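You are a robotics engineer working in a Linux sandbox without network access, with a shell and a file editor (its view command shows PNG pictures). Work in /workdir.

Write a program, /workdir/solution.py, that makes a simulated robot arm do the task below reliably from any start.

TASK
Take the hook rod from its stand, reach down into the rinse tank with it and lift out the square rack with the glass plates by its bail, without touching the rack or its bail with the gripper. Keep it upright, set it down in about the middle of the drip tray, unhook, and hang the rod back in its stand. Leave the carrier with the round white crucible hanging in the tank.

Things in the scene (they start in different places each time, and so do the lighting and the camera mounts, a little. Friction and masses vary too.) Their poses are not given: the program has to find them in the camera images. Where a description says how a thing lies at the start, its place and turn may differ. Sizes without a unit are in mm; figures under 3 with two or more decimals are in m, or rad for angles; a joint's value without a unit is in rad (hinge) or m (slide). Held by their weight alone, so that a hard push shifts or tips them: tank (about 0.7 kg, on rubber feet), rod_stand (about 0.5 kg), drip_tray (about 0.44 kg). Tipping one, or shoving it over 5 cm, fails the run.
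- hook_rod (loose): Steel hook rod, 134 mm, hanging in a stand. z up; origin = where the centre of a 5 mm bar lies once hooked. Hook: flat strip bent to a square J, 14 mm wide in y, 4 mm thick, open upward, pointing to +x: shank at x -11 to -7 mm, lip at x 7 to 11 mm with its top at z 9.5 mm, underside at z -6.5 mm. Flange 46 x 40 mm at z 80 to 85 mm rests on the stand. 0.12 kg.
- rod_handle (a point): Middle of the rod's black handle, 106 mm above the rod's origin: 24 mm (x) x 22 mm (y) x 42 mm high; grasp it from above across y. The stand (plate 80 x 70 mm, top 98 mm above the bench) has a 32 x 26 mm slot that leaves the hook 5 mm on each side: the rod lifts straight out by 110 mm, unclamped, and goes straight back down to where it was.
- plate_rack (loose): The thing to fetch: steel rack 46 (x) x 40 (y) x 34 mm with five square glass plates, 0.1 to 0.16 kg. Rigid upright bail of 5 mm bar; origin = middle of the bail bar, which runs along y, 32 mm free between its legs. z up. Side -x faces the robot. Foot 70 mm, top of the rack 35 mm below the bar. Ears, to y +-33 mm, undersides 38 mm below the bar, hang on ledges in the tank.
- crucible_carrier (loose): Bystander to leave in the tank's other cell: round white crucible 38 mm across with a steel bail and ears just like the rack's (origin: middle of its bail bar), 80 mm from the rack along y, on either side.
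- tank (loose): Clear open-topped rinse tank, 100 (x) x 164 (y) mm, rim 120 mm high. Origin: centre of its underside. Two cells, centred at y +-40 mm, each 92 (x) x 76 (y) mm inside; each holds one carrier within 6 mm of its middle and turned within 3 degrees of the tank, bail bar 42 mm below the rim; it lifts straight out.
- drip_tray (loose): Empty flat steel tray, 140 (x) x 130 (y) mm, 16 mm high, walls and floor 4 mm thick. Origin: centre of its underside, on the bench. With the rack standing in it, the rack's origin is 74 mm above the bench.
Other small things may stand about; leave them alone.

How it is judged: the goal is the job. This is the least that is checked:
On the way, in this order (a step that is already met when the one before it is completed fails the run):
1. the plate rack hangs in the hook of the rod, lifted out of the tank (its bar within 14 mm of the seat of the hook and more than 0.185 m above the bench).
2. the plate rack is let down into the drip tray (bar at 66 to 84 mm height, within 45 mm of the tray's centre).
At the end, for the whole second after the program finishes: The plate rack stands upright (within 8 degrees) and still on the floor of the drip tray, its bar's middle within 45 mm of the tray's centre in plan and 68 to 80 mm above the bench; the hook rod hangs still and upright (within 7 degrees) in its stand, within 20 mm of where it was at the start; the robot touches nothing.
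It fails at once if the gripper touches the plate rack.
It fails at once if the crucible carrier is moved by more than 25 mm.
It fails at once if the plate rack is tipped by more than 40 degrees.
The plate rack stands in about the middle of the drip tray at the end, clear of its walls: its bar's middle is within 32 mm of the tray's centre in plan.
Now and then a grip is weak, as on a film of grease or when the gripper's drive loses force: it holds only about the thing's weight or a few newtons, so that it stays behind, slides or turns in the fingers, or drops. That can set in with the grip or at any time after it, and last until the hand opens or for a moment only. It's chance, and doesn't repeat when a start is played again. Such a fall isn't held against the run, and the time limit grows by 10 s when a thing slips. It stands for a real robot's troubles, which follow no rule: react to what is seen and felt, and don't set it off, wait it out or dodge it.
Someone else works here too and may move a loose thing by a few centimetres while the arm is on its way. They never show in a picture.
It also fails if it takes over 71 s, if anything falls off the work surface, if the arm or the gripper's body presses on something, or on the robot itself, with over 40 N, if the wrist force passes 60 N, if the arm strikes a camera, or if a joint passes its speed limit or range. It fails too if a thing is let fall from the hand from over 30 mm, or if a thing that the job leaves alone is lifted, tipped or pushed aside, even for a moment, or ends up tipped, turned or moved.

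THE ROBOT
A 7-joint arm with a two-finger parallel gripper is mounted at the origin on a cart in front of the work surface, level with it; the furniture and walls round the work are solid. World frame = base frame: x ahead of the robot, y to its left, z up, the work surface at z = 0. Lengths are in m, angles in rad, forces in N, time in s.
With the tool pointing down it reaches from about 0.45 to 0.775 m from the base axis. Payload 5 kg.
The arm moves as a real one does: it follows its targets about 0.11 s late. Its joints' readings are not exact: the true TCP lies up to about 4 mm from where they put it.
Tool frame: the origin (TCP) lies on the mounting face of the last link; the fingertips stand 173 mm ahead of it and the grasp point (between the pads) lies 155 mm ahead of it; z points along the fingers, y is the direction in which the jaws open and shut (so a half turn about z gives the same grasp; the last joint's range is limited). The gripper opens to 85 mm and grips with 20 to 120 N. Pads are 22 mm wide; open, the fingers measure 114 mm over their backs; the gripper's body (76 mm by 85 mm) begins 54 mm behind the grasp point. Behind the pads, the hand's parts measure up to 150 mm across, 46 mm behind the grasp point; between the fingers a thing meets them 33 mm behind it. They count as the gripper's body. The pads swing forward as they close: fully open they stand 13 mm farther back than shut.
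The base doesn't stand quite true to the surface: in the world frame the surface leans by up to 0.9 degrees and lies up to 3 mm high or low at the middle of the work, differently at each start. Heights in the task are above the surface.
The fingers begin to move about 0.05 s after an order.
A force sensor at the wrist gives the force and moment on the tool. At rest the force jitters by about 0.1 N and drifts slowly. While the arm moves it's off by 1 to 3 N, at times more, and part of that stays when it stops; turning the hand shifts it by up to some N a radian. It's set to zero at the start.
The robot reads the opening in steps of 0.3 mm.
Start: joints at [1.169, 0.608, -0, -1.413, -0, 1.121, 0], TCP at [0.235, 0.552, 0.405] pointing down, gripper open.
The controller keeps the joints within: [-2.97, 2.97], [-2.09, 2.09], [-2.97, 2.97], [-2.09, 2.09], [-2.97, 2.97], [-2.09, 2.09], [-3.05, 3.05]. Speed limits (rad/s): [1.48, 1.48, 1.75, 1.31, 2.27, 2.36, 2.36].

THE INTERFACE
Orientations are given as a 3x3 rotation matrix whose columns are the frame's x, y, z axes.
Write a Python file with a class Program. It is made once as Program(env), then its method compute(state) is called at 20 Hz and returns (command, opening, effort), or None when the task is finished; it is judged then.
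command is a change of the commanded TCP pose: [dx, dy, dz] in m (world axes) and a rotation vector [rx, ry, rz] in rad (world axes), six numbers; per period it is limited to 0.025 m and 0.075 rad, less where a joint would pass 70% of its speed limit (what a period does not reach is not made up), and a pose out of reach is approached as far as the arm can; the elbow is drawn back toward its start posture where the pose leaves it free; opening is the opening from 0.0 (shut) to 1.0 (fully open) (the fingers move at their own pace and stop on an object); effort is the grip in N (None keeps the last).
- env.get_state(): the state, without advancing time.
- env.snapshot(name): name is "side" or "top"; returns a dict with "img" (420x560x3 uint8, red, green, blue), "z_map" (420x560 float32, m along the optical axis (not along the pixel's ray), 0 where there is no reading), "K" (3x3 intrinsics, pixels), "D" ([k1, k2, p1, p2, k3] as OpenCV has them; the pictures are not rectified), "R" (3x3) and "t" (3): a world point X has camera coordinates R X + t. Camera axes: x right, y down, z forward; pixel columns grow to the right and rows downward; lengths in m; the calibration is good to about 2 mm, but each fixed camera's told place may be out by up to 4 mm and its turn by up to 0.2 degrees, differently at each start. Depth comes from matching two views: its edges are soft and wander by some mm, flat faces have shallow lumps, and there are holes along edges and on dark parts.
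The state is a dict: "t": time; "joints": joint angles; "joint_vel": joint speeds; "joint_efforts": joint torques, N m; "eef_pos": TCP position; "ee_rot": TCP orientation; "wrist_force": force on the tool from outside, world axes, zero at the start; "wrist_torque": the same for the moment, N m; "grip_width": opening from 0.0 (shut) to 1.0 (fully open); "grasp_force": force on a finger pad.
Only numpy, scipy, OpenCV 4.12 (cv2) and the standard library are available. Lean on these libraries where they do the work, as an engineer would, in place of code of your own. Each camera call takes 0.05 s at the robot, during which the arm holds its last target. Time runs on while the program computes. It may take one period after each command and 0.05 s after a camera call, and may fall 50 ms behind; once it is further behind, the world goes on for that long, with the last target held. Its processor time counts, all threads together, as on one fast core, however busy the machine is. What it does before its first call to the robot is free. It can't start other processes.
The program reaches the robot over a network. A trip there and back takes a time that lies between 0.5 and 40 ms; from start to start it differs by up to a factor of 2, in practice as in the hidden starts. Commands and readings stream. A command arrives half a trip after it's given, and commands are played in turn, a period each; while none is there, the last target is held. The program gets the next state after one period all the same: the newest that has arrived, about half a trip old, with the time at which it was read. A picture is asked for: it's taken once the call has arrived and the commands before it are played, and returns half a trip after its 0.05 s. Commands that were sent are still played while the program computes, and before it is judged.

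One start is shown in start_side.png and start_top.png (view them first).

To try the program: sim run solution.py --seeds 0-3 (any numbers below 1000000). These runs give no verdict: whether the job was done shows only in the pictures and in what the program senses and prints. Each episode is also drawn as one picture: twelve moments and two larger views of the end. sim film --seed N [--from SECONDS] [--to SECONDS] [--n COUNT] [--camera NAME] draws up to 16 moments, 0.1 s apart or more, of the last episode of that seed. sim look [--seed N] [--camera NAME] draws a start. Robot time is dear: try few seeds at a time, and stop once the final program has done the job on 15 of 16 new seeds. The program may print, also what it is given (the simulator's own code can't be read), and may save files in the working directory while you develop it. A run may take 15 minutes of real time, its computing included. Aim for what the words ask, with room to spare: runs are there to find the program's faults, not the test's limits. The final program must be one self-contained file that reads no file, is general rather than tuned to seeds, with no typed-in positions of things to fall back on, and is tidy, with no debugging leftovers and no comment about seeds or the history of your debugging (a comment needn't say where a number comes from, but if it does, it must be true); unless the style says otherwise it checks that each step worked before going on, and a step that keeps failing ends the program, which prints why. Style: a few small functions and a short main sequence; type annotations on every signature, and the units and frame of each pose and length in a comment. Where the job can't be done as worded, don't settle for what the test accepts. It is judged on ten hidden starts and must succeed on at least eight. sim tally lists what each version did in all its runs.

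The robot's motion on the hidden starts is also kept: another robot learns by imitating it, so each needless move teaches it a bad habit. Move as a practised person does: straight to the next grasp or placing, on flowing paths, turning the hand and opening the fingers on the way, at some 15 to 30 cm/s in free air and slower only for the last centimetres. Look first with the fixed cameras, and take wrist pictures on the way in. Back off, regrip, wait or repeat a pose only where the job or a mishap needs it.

View /workdir/start_side.png

View /workdir/start_top.png

```bash
cd /workdir; ls -la; sim --help; sim run --help; sim look --help; sim film --help; python3 -c "import matplotlib; print(matplotlib.__version__)"; nproc
```

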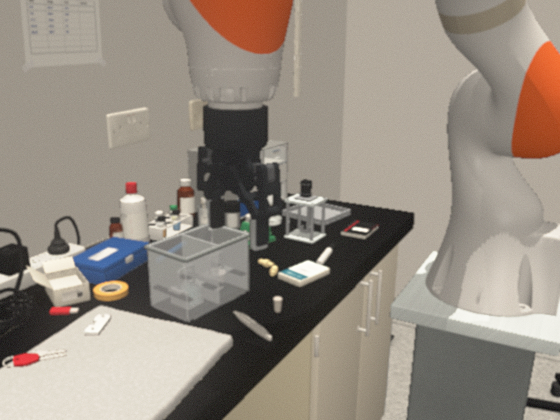

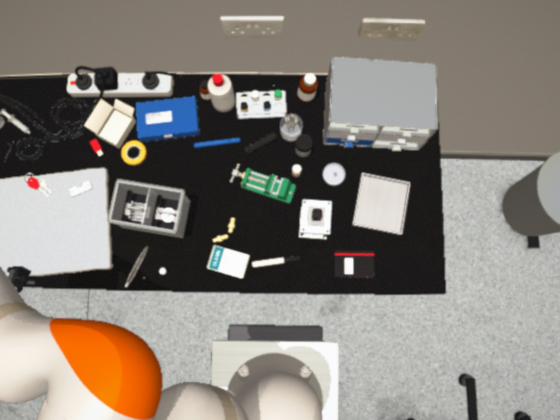

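```text
total 700
drwxr-xr-x  3 agent agent   4096 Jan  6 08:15 .
drwxr-xr-x 23 root  root    4096 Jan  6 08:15 ..
drwxr-xr-x  2 agent agent   4096 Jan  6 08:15 pics
-rw-r--r--  1 agent agent 378005 Jan  1  1970 start_side.png
-rw-r--r--  1 agent agent 320712 Jan  1  1970 start_top.png
usage: sim [-h] {run,look,film,tally} ...

positional arguments:
  {run,look,film,tally}

options:
  -h, --help            show this help message and exit
usage: sim run [-h] [--seeds SEEDS] [--film] program

positional arguments:
  program

options:
  -h, --help     show this help message and exit
  --seeds SEEDS
  --film
usage: sim look [-h] [--seed SEED] [--camera CAMERA]

options:
  -h, --help       show this help message and exit
  --seed SEED
  --camera CAMERA
usage: sim film [-h] [--seed SEED] [--from START] [--to STOP] [--n N]
                [--camera CAMERA]

options:
  -h, --help       show this help message and exit
  --seed SEED
  --from START
  --to STOP
  --n N
  --camera CAMERA
4
Traceback (most recent call last):
  File "<string>", line 1, in <module>
    import matplotlib; print(matplotlib.__version__)
    ^^^^^^^^^^^^^^^^^
ModuleNotFoundError: No module named 'matplotlib'
```

```bash
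cd /workdir; mkdir -p data; cat > cap.py <<'E'
import numpy as np, pickle, glob
class Program:
    def __init__(s, env):
        s.env=env
    def compute(s, st):
        d={'st':st}
        for n in ('top','side'):
            d[n]=[s.env.snapshot(n) for _ in range(3)]
        d['st2']=s.env.get_state()
        import time
        k=int(time.time()*1000)
        pickle.dump(d,open(f'data/c{k}.pkl','wb'))
        print(k, st, d['st2']['t'])
        for n in ('top','side'):
            print({k:v for k,v in d[n][0].items() if k not in('img','z_map')})
        return None
E
time sim run cap.py --seeds 0-1; ls data pics
```

```text
seed 0: ran (1.66 s)
  peaks (forces smoothed over 0.04 s; joint_speed as a share of its limit): {'wrist_N': 0.03, 'joint_speed': 0.0}
  printed:
    1799223414846 {'t': 0.0, 'joints': array([ 1.16897926e+00,  6.07788640e-01,  3.96204279e-05, -1.41319177e+00,
           -6.17883406e-08,  1.12054682e+00,  3.90286553e-05]), 'joint_vel': array([-0.00260727, -0.00091719, -0.00211646,  0.00029327,  0.00119745,
            0.00437288,  0.00042736]), 'joint_efforts': array([-2.47319606e-01, -5.86084238e+01, -5.71902350e-01,  2.37380410e+01,
           -6.54453757e-01,  3.16142836e-02,  2.37408391e-02]), 'eef_pos': array([0.23463681, 0.55221608, 0.40473087]), 'ee_rot': array([[ 3.91097291e-01,  9.20349341e-01,  4.81128092e-06],
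           [ 9.20349338e-01, -3.91097290e-01,  6.90374642e-05],
           [ 6.54202636e-05, -2.25723060e-05, -9.99999998e-01]]), 'wrist_force': array([0., 0., 0.]), 'wrist_torque': array([-0.00272765, -0.00176434, -0.00410281]), 'grasp_force': 0.0, 'grip_width': 0.9990632318501169} 0.3583
    {'K': array([[550.37599774,   0.        , 270.81190087],
           [  0.        , 550.37599774, 206.63387881],
           [  0.        ,   0.        ,   1.        ]]), 'D': array([-0.14034543,  0.        ,  0.        ,  0.        ,  0.        ]), 'R': array([[ 0.00399082, -0.99997574, -0.00570877],
           [-0.98046892, -0.00279029, -0.19665428],
           [ 0.19663358,  0.00638208, -0.98045627]]), 't': array([0.01519216, 0.49896055, 1.31746283])}
    {'K': array([[567.03756982,   0.        , 275.8871465 ],
           [  0.        , 567.03756982, 204.44730264],
           [  0.        ,   0.        ,   1.        ]]), 'D': array([-0.09284821,  0.        ,  0.        ,  0.        ,  0.        ]), 'R': array([[-0.87734896, -0.47946143, -0.01937867],
           [-0.11810223,  0.25490085, -0.95972779],
           [ 0.4650921 , -0.83972751, -0.28026246]]), 't': array([0.4085811 , 0.15593158, 1.13624259])}
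seed 1: ran (1.67 s)
  peaks (forces smoothed over 0.04 s; joint_speed as a share of its limit): {'wrist_N': 0.02, 'joint_speed': 0.0}
  printed:
    1799223414830 {'t': 0.0, 'joints': array([ 1.16900445e+00,  6.07811633e-01,  4.61272268e-06, -1.41321665e+00,
            7.02736752e-06,  1.12061301e+00, -1.03708771e-05]), 'joint_vel': array([-0.00220279, -0.00015655,  0.00280179,  0.00190894,  0.00151958,
            0.00161943,  0.0011631 ]), 'joint_efforts': array([-6.85617223e-01, -5.81219009e+01, -7.60986753e-01,  2.39585340e+01,
           -6.55064356e-01,  4.80820946e-03,  2.32550990e-02]), 'eef_pos': array([0.23463142, 0.55220232, 0.40470812]), 'ee_rot': array([[ 3.91057924e-01,  9.20366068e-01, -2.72663219e-05],
           [ 9.20366067e-01, -3.91057925e-01, -4.12553484e-05],
           [-4.86327340e-05, -8.96176653e-06, -9.99999999e-01]]), 'wrist_force': array([0., 0., 0.]), 'wrist_torque': array([ 0.0040487 , -0.00926323,  0.00274062]), 'grasp_force': 0.0, 'grip_width': 0.9990632318501169} 0.3667
    {'K': array([[550.37599774,   0.        , 270.81190087],
           [  0.        , 550.37599774, 206.63387881],
           [  0.        ,   0.        ,   1.        ]]), 'D': array([-0.14034543,  0.        ,  0.        ,  0.        ,  0.        ]), 'R': array([[-0.01904165, -0.99980162,  0.00584184],
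           [-0.9868728 ,  0.01785756, -0.16050916],
           [ 0.160373  , -0.00882151, -0.98701706]]), 't': array([0.00611277, 0.46838306, 1.32911992])}
    {'K': array([[567.03756982,   0.        , 275.8871465 ],
           [  0.        , 567.03756982, 204.44730264],
           [  0.        ,   0.        ,   1.        ]]), 'D': array([-0.09284821,  0.        ,  0.        ,  0.        ,  0.        ]), 'R': array([[-0.8853665 , -0.46488198,  0.00330386],
           [-0.14256617,  0.2647389 , -0.95372334],
           [ 0.44249413, -0.84486571, -0.30066739]]), 't': array([0.40556084, 0.15583577, 1.15111918])}
2 run
data:
c1799223414830.pkl
c1799223414846.pkl

pics:

real	0m7.824s
user	0m0.015s
sys	0m0.016s
```

```bash
cd /workdir; rm data/*; cat > cap.py <<'E'
import numpy as np, pickle
class Program:
    def __init__(s, env):
        s.env=env
    def compute(s, st):
        d={'st':st}
        for n in ('top','side'):
            d[n]=[s.env.snapshot(n) for _ in range(3)]
        k=int(abs(d['top'][0]['t'][0])*1e8)
        pickle.dump(d,open(f'data/c{k}.pkl','wb'))
        print('KEY',k)
        return None
E
cat > ren.py <<'E'
import sys,re,os
seed=None
for l in sys.stdin:
    m=re.match(r'seed (\d+)',l)
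    if m: seed=m.group(1)
    m=re.search(r'KEY (\d+)',l)
    if m: os.rename(f'data/c{m.group(1)}.pkl',f'data/s{seed}.pkl')
E
sim run cap.py --seeds 0-11 | python3 ren.py; ls data pics
cat > v.py <<'E'
import pickle,cv2,numpy as np
for cam in('top','side'):
    ims=[pickle.load(open(f'data/s{i}.pkl','rb'))[cam][0]['img'][:,:,::-1] for i in range(12)]
    cv2.imwrite(f'pics/all_{cam}.png',np.vstack([np.hstack(ims[i*3:i*3+3]) for i in range(4)]))
E
python3 v.py
```

View /workdir/pics/all_top.png

View /workdir/pics/all_side.png

```text
data:
s0.pkl
s1.pkl
s10.pkl
s11.pkl
s2.pkl
s3.pkl
s4.pkl
s5.pkl
s6.pkl
s7.pkl
s8.pkl
s9.pkl

pics:
```

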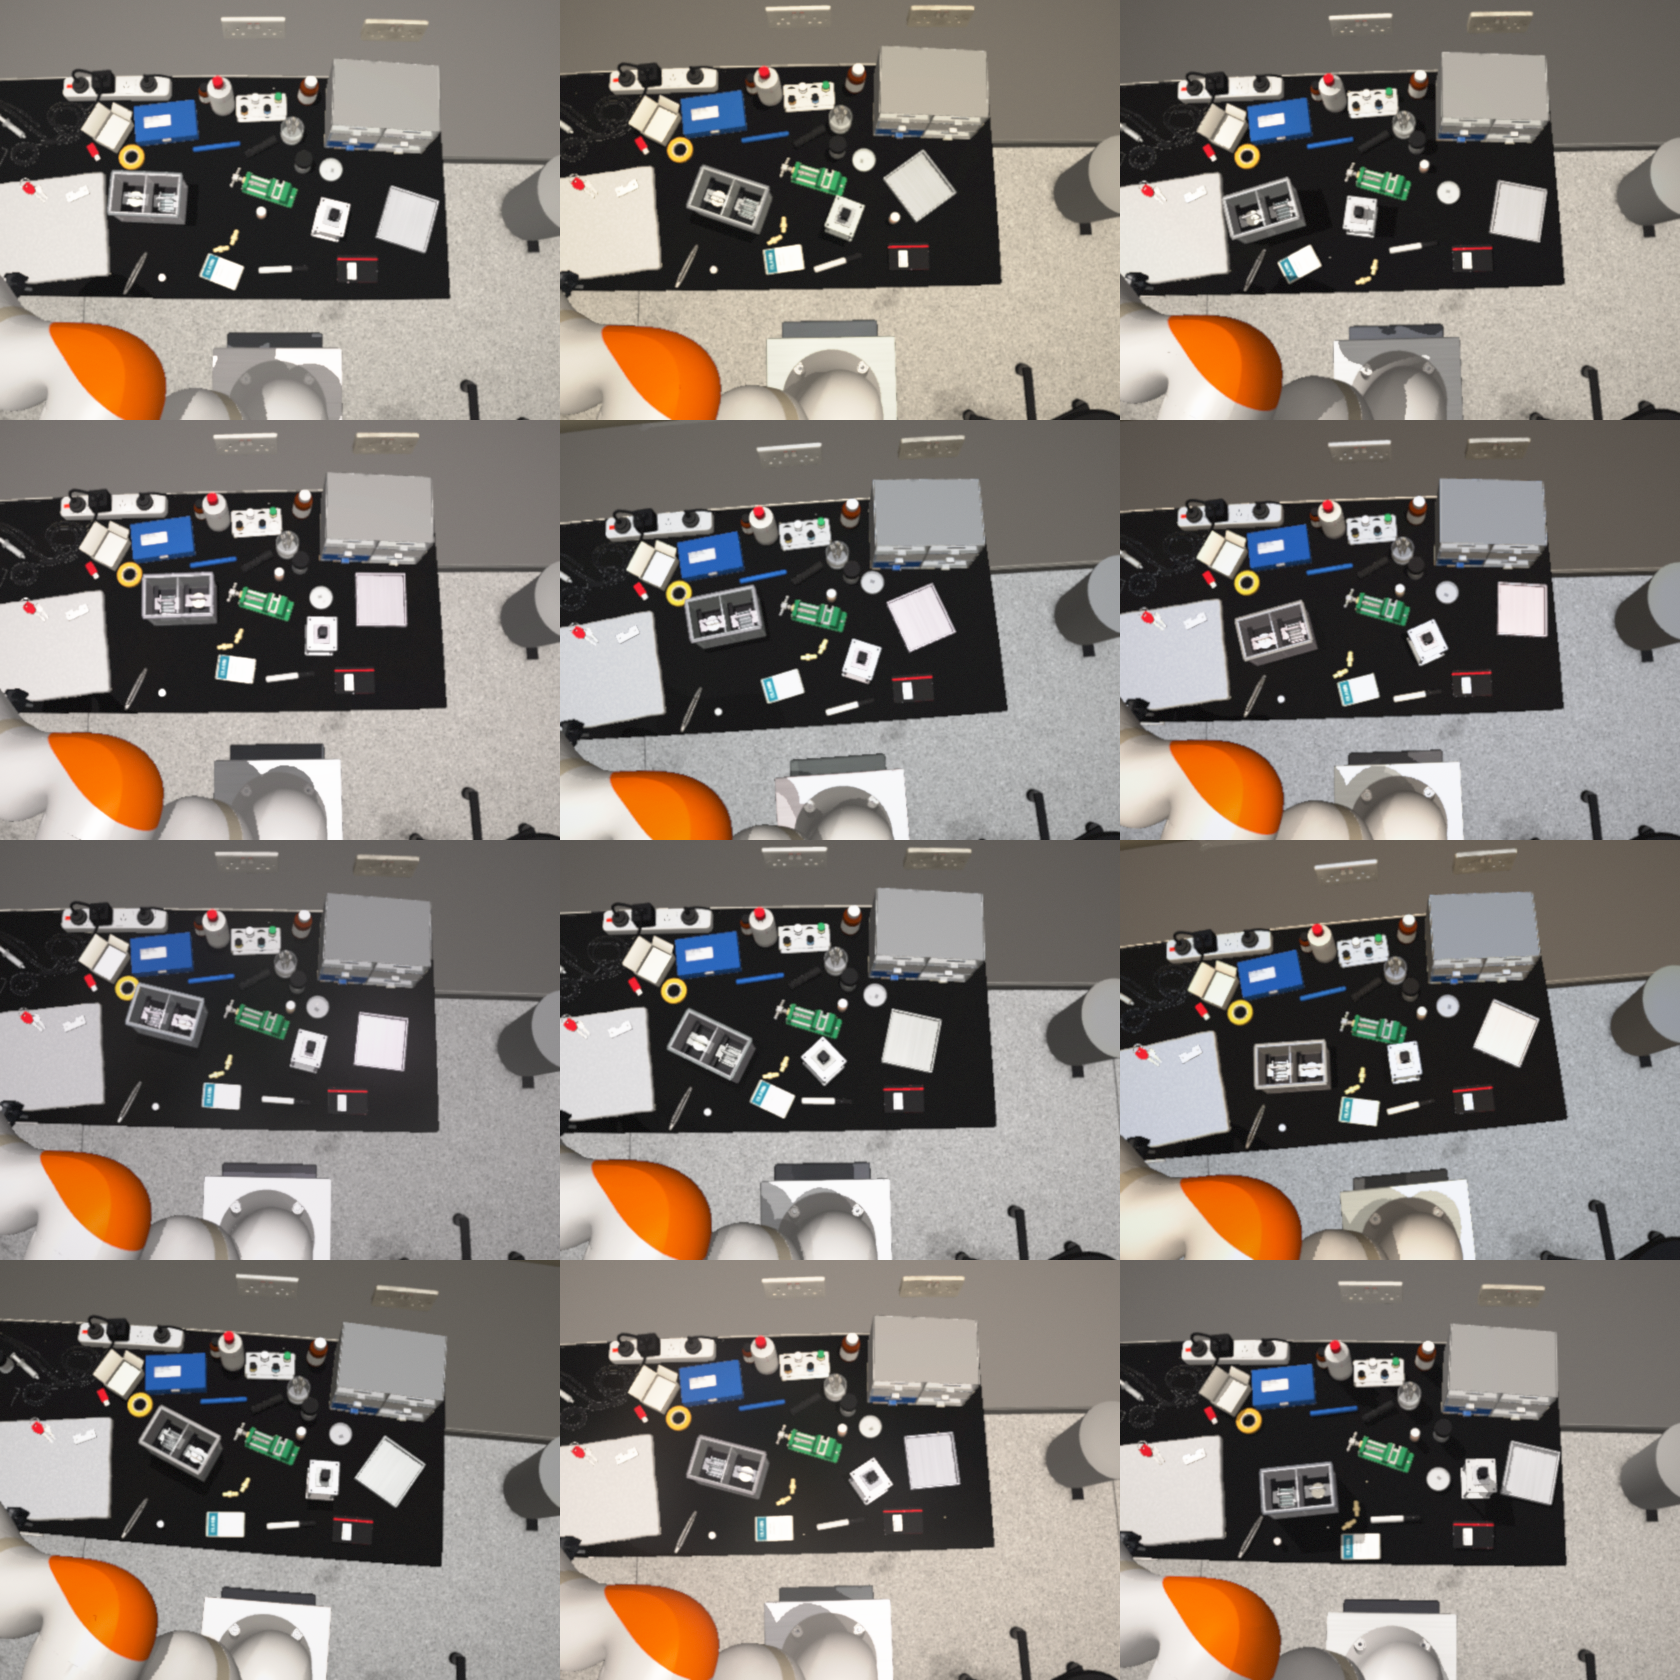

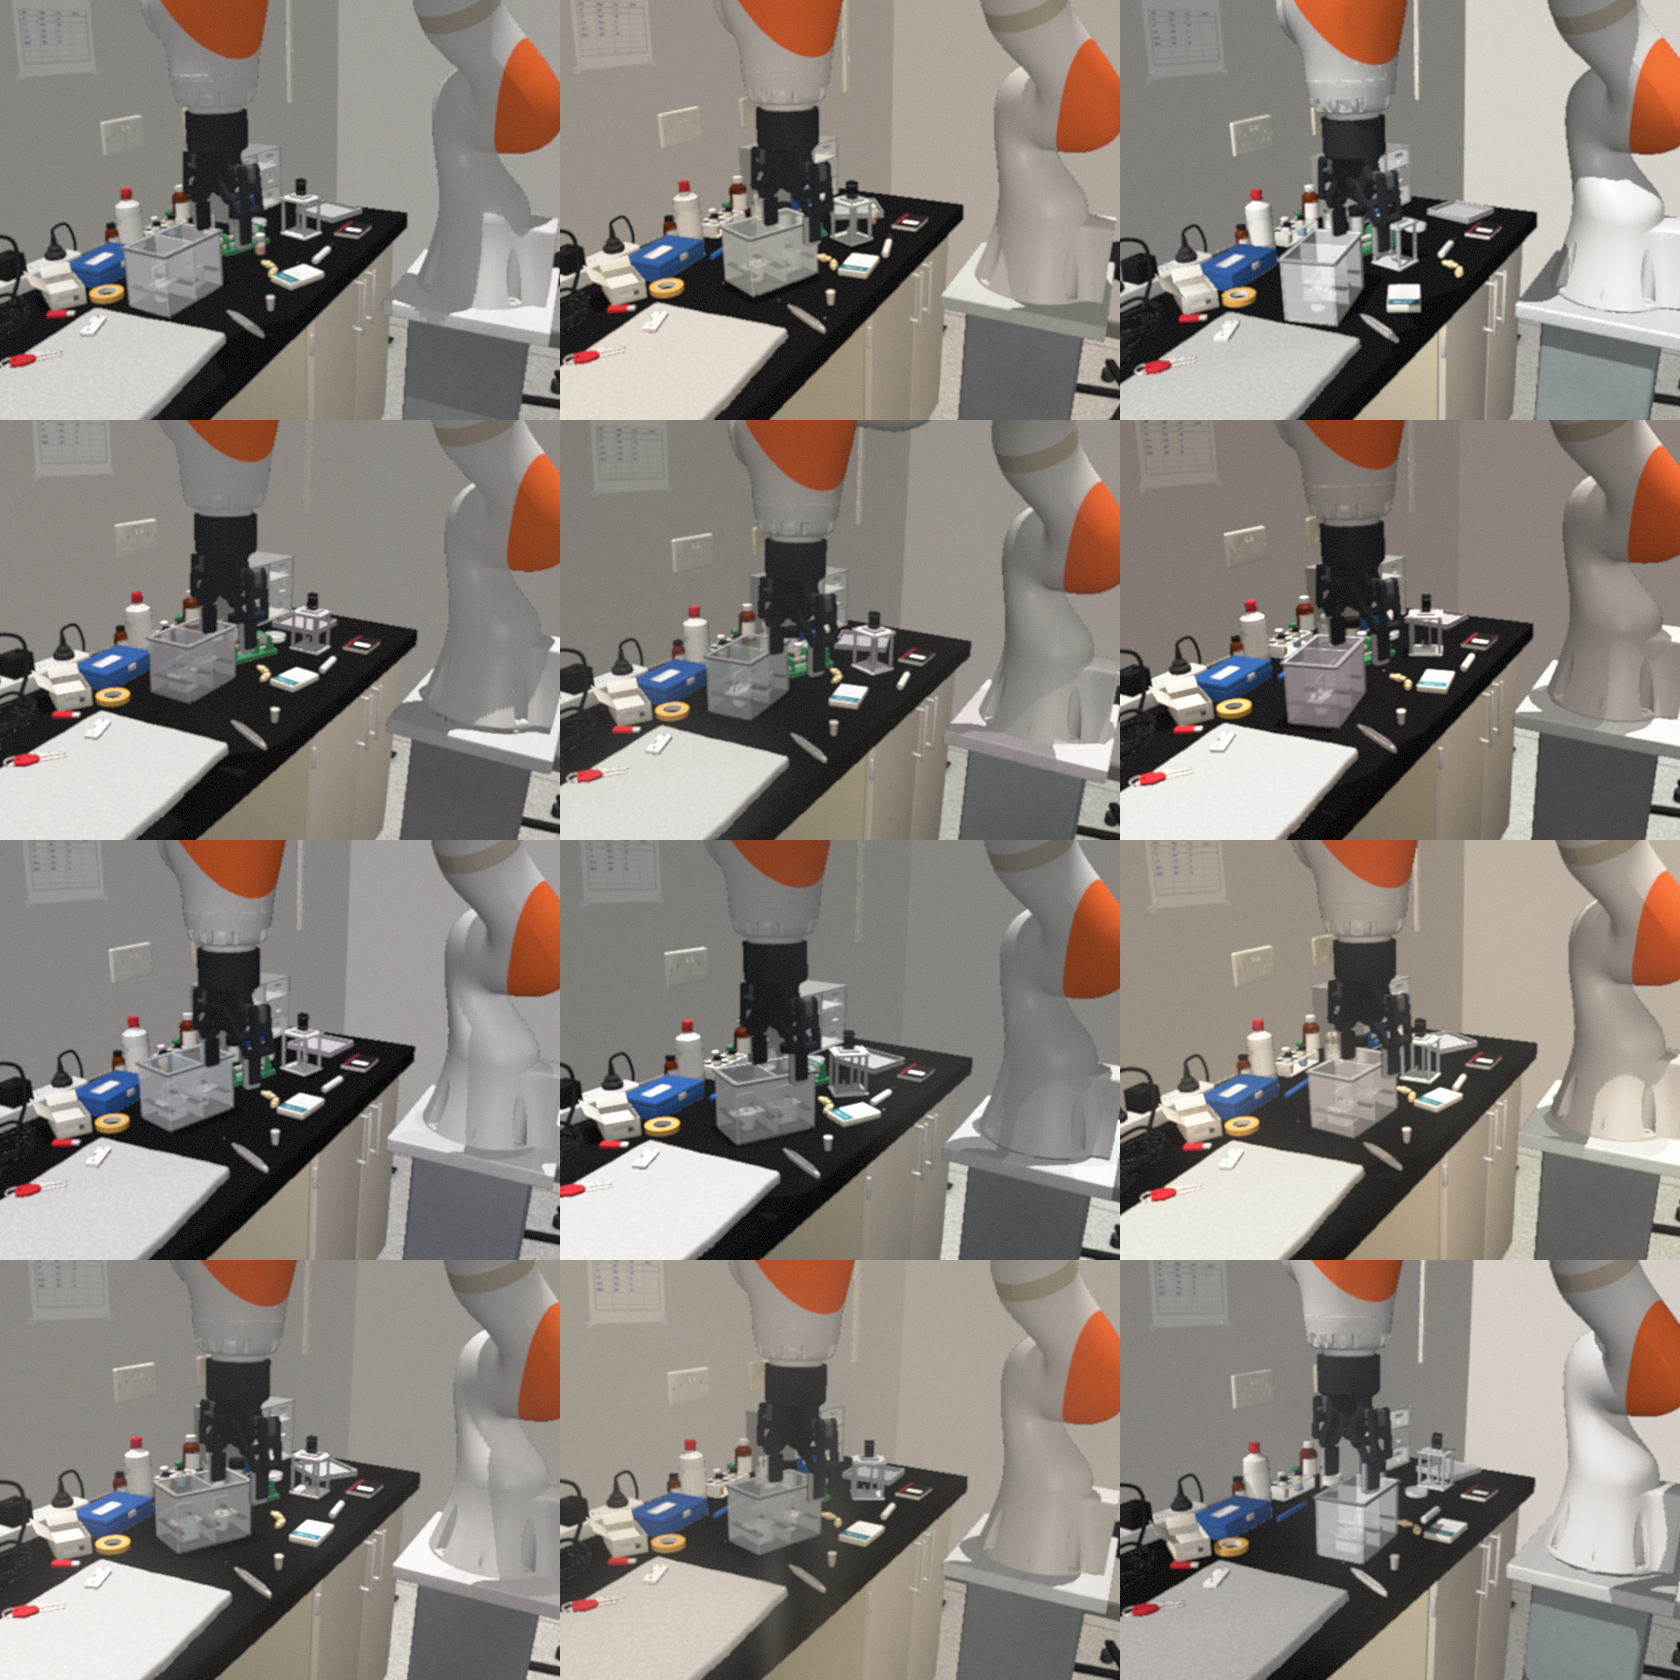

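```bash
cd /workdir; cat > u.py <<'E'
import pickle,cv2,numpy as np
def load(i): return pickle.load(open(f'data/s{i}.pkl','rb'))
def cloud(s):
    v,u=np.mgrid[:420,:560]
    n=cv2.undistortPoints(np.stack([u,v],-1).reshape(-1,1,2).astype(np.float64),s['K'],s['D']).reshape(420,560,2)
    z=s['z_map']; P=np.dstack([n*z[...,None],z]); W=(P-s['t'])@s['R']; W[z==0]=np.nan; return W
def proj(s,X):
    return cv2.projectPoints(np.asarray(X,float).reshape(-1,1,3),cv2.Rodrigues(s['R'])[0],s['t'],s['K'],s['D'])[0].reshape(-1,2)
def col(h,lo,hi):
    c=cv2.applyColorMap(np.clip((np.nan_to_num(h)-lo)/(hi-lo)*255,0,255).astype(np.uint8),cv2.COLORMAP_TURBO); c[np.isnan(h)]=0; return c
E
cat > v.py <<'E'
from u import *
rows=[]
for i in (0,3):
    s=load(i)['top'][0]; W=cloud(s)
    print(-s['R'].T@s['t'])
    for im in (s['img'][:,:,::-1],col(W[...,2],-0.01,0.15)):
        rows.append(cv2.resize(im[135:255,90:450],None,fx=4.5,fy=4.5,interpolation=cv2.INTER_CUBIC if im.base is not None else cv2.INTER_NEAREST))
cv2.imwrite('pics/z.png',np.vstack(rows))
d=load(0)
s=d['side'][0];print(-s['R'].T@s['t']); W=cloud(s)
cv2.imwrite('pics/z2.png',np.vstack([cv2.resize(im[160:330,100:400],None,fx=4.5,fy=4.5,interpolation=cv2.INTER_CUBIC) for im in (s['img'][:,:,::-1],col(W[...,2],-0.01,0.15))]))
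a,b=d['top'][:2]; m=(a['z_map']>0)&(b['z_map']>0); print(np.std((a['z_map']-b['z_map'])[m]),np.median(abs(a['z_map']-b['z_map'])[m]),np.std(a['img']*1.-b['img']))
E
python3 v.py
```

View /workdir/pics/z.png

View /workdir/pics/z2.png

```text
[0.23009726 0.00817588 1.38992415]
[ 0.2110949  -0.00484404  1.39994736]
[-0.15157338  1.11028596  0.47601577]
0.007519274 0.0038852692 1.4423196792366202
```

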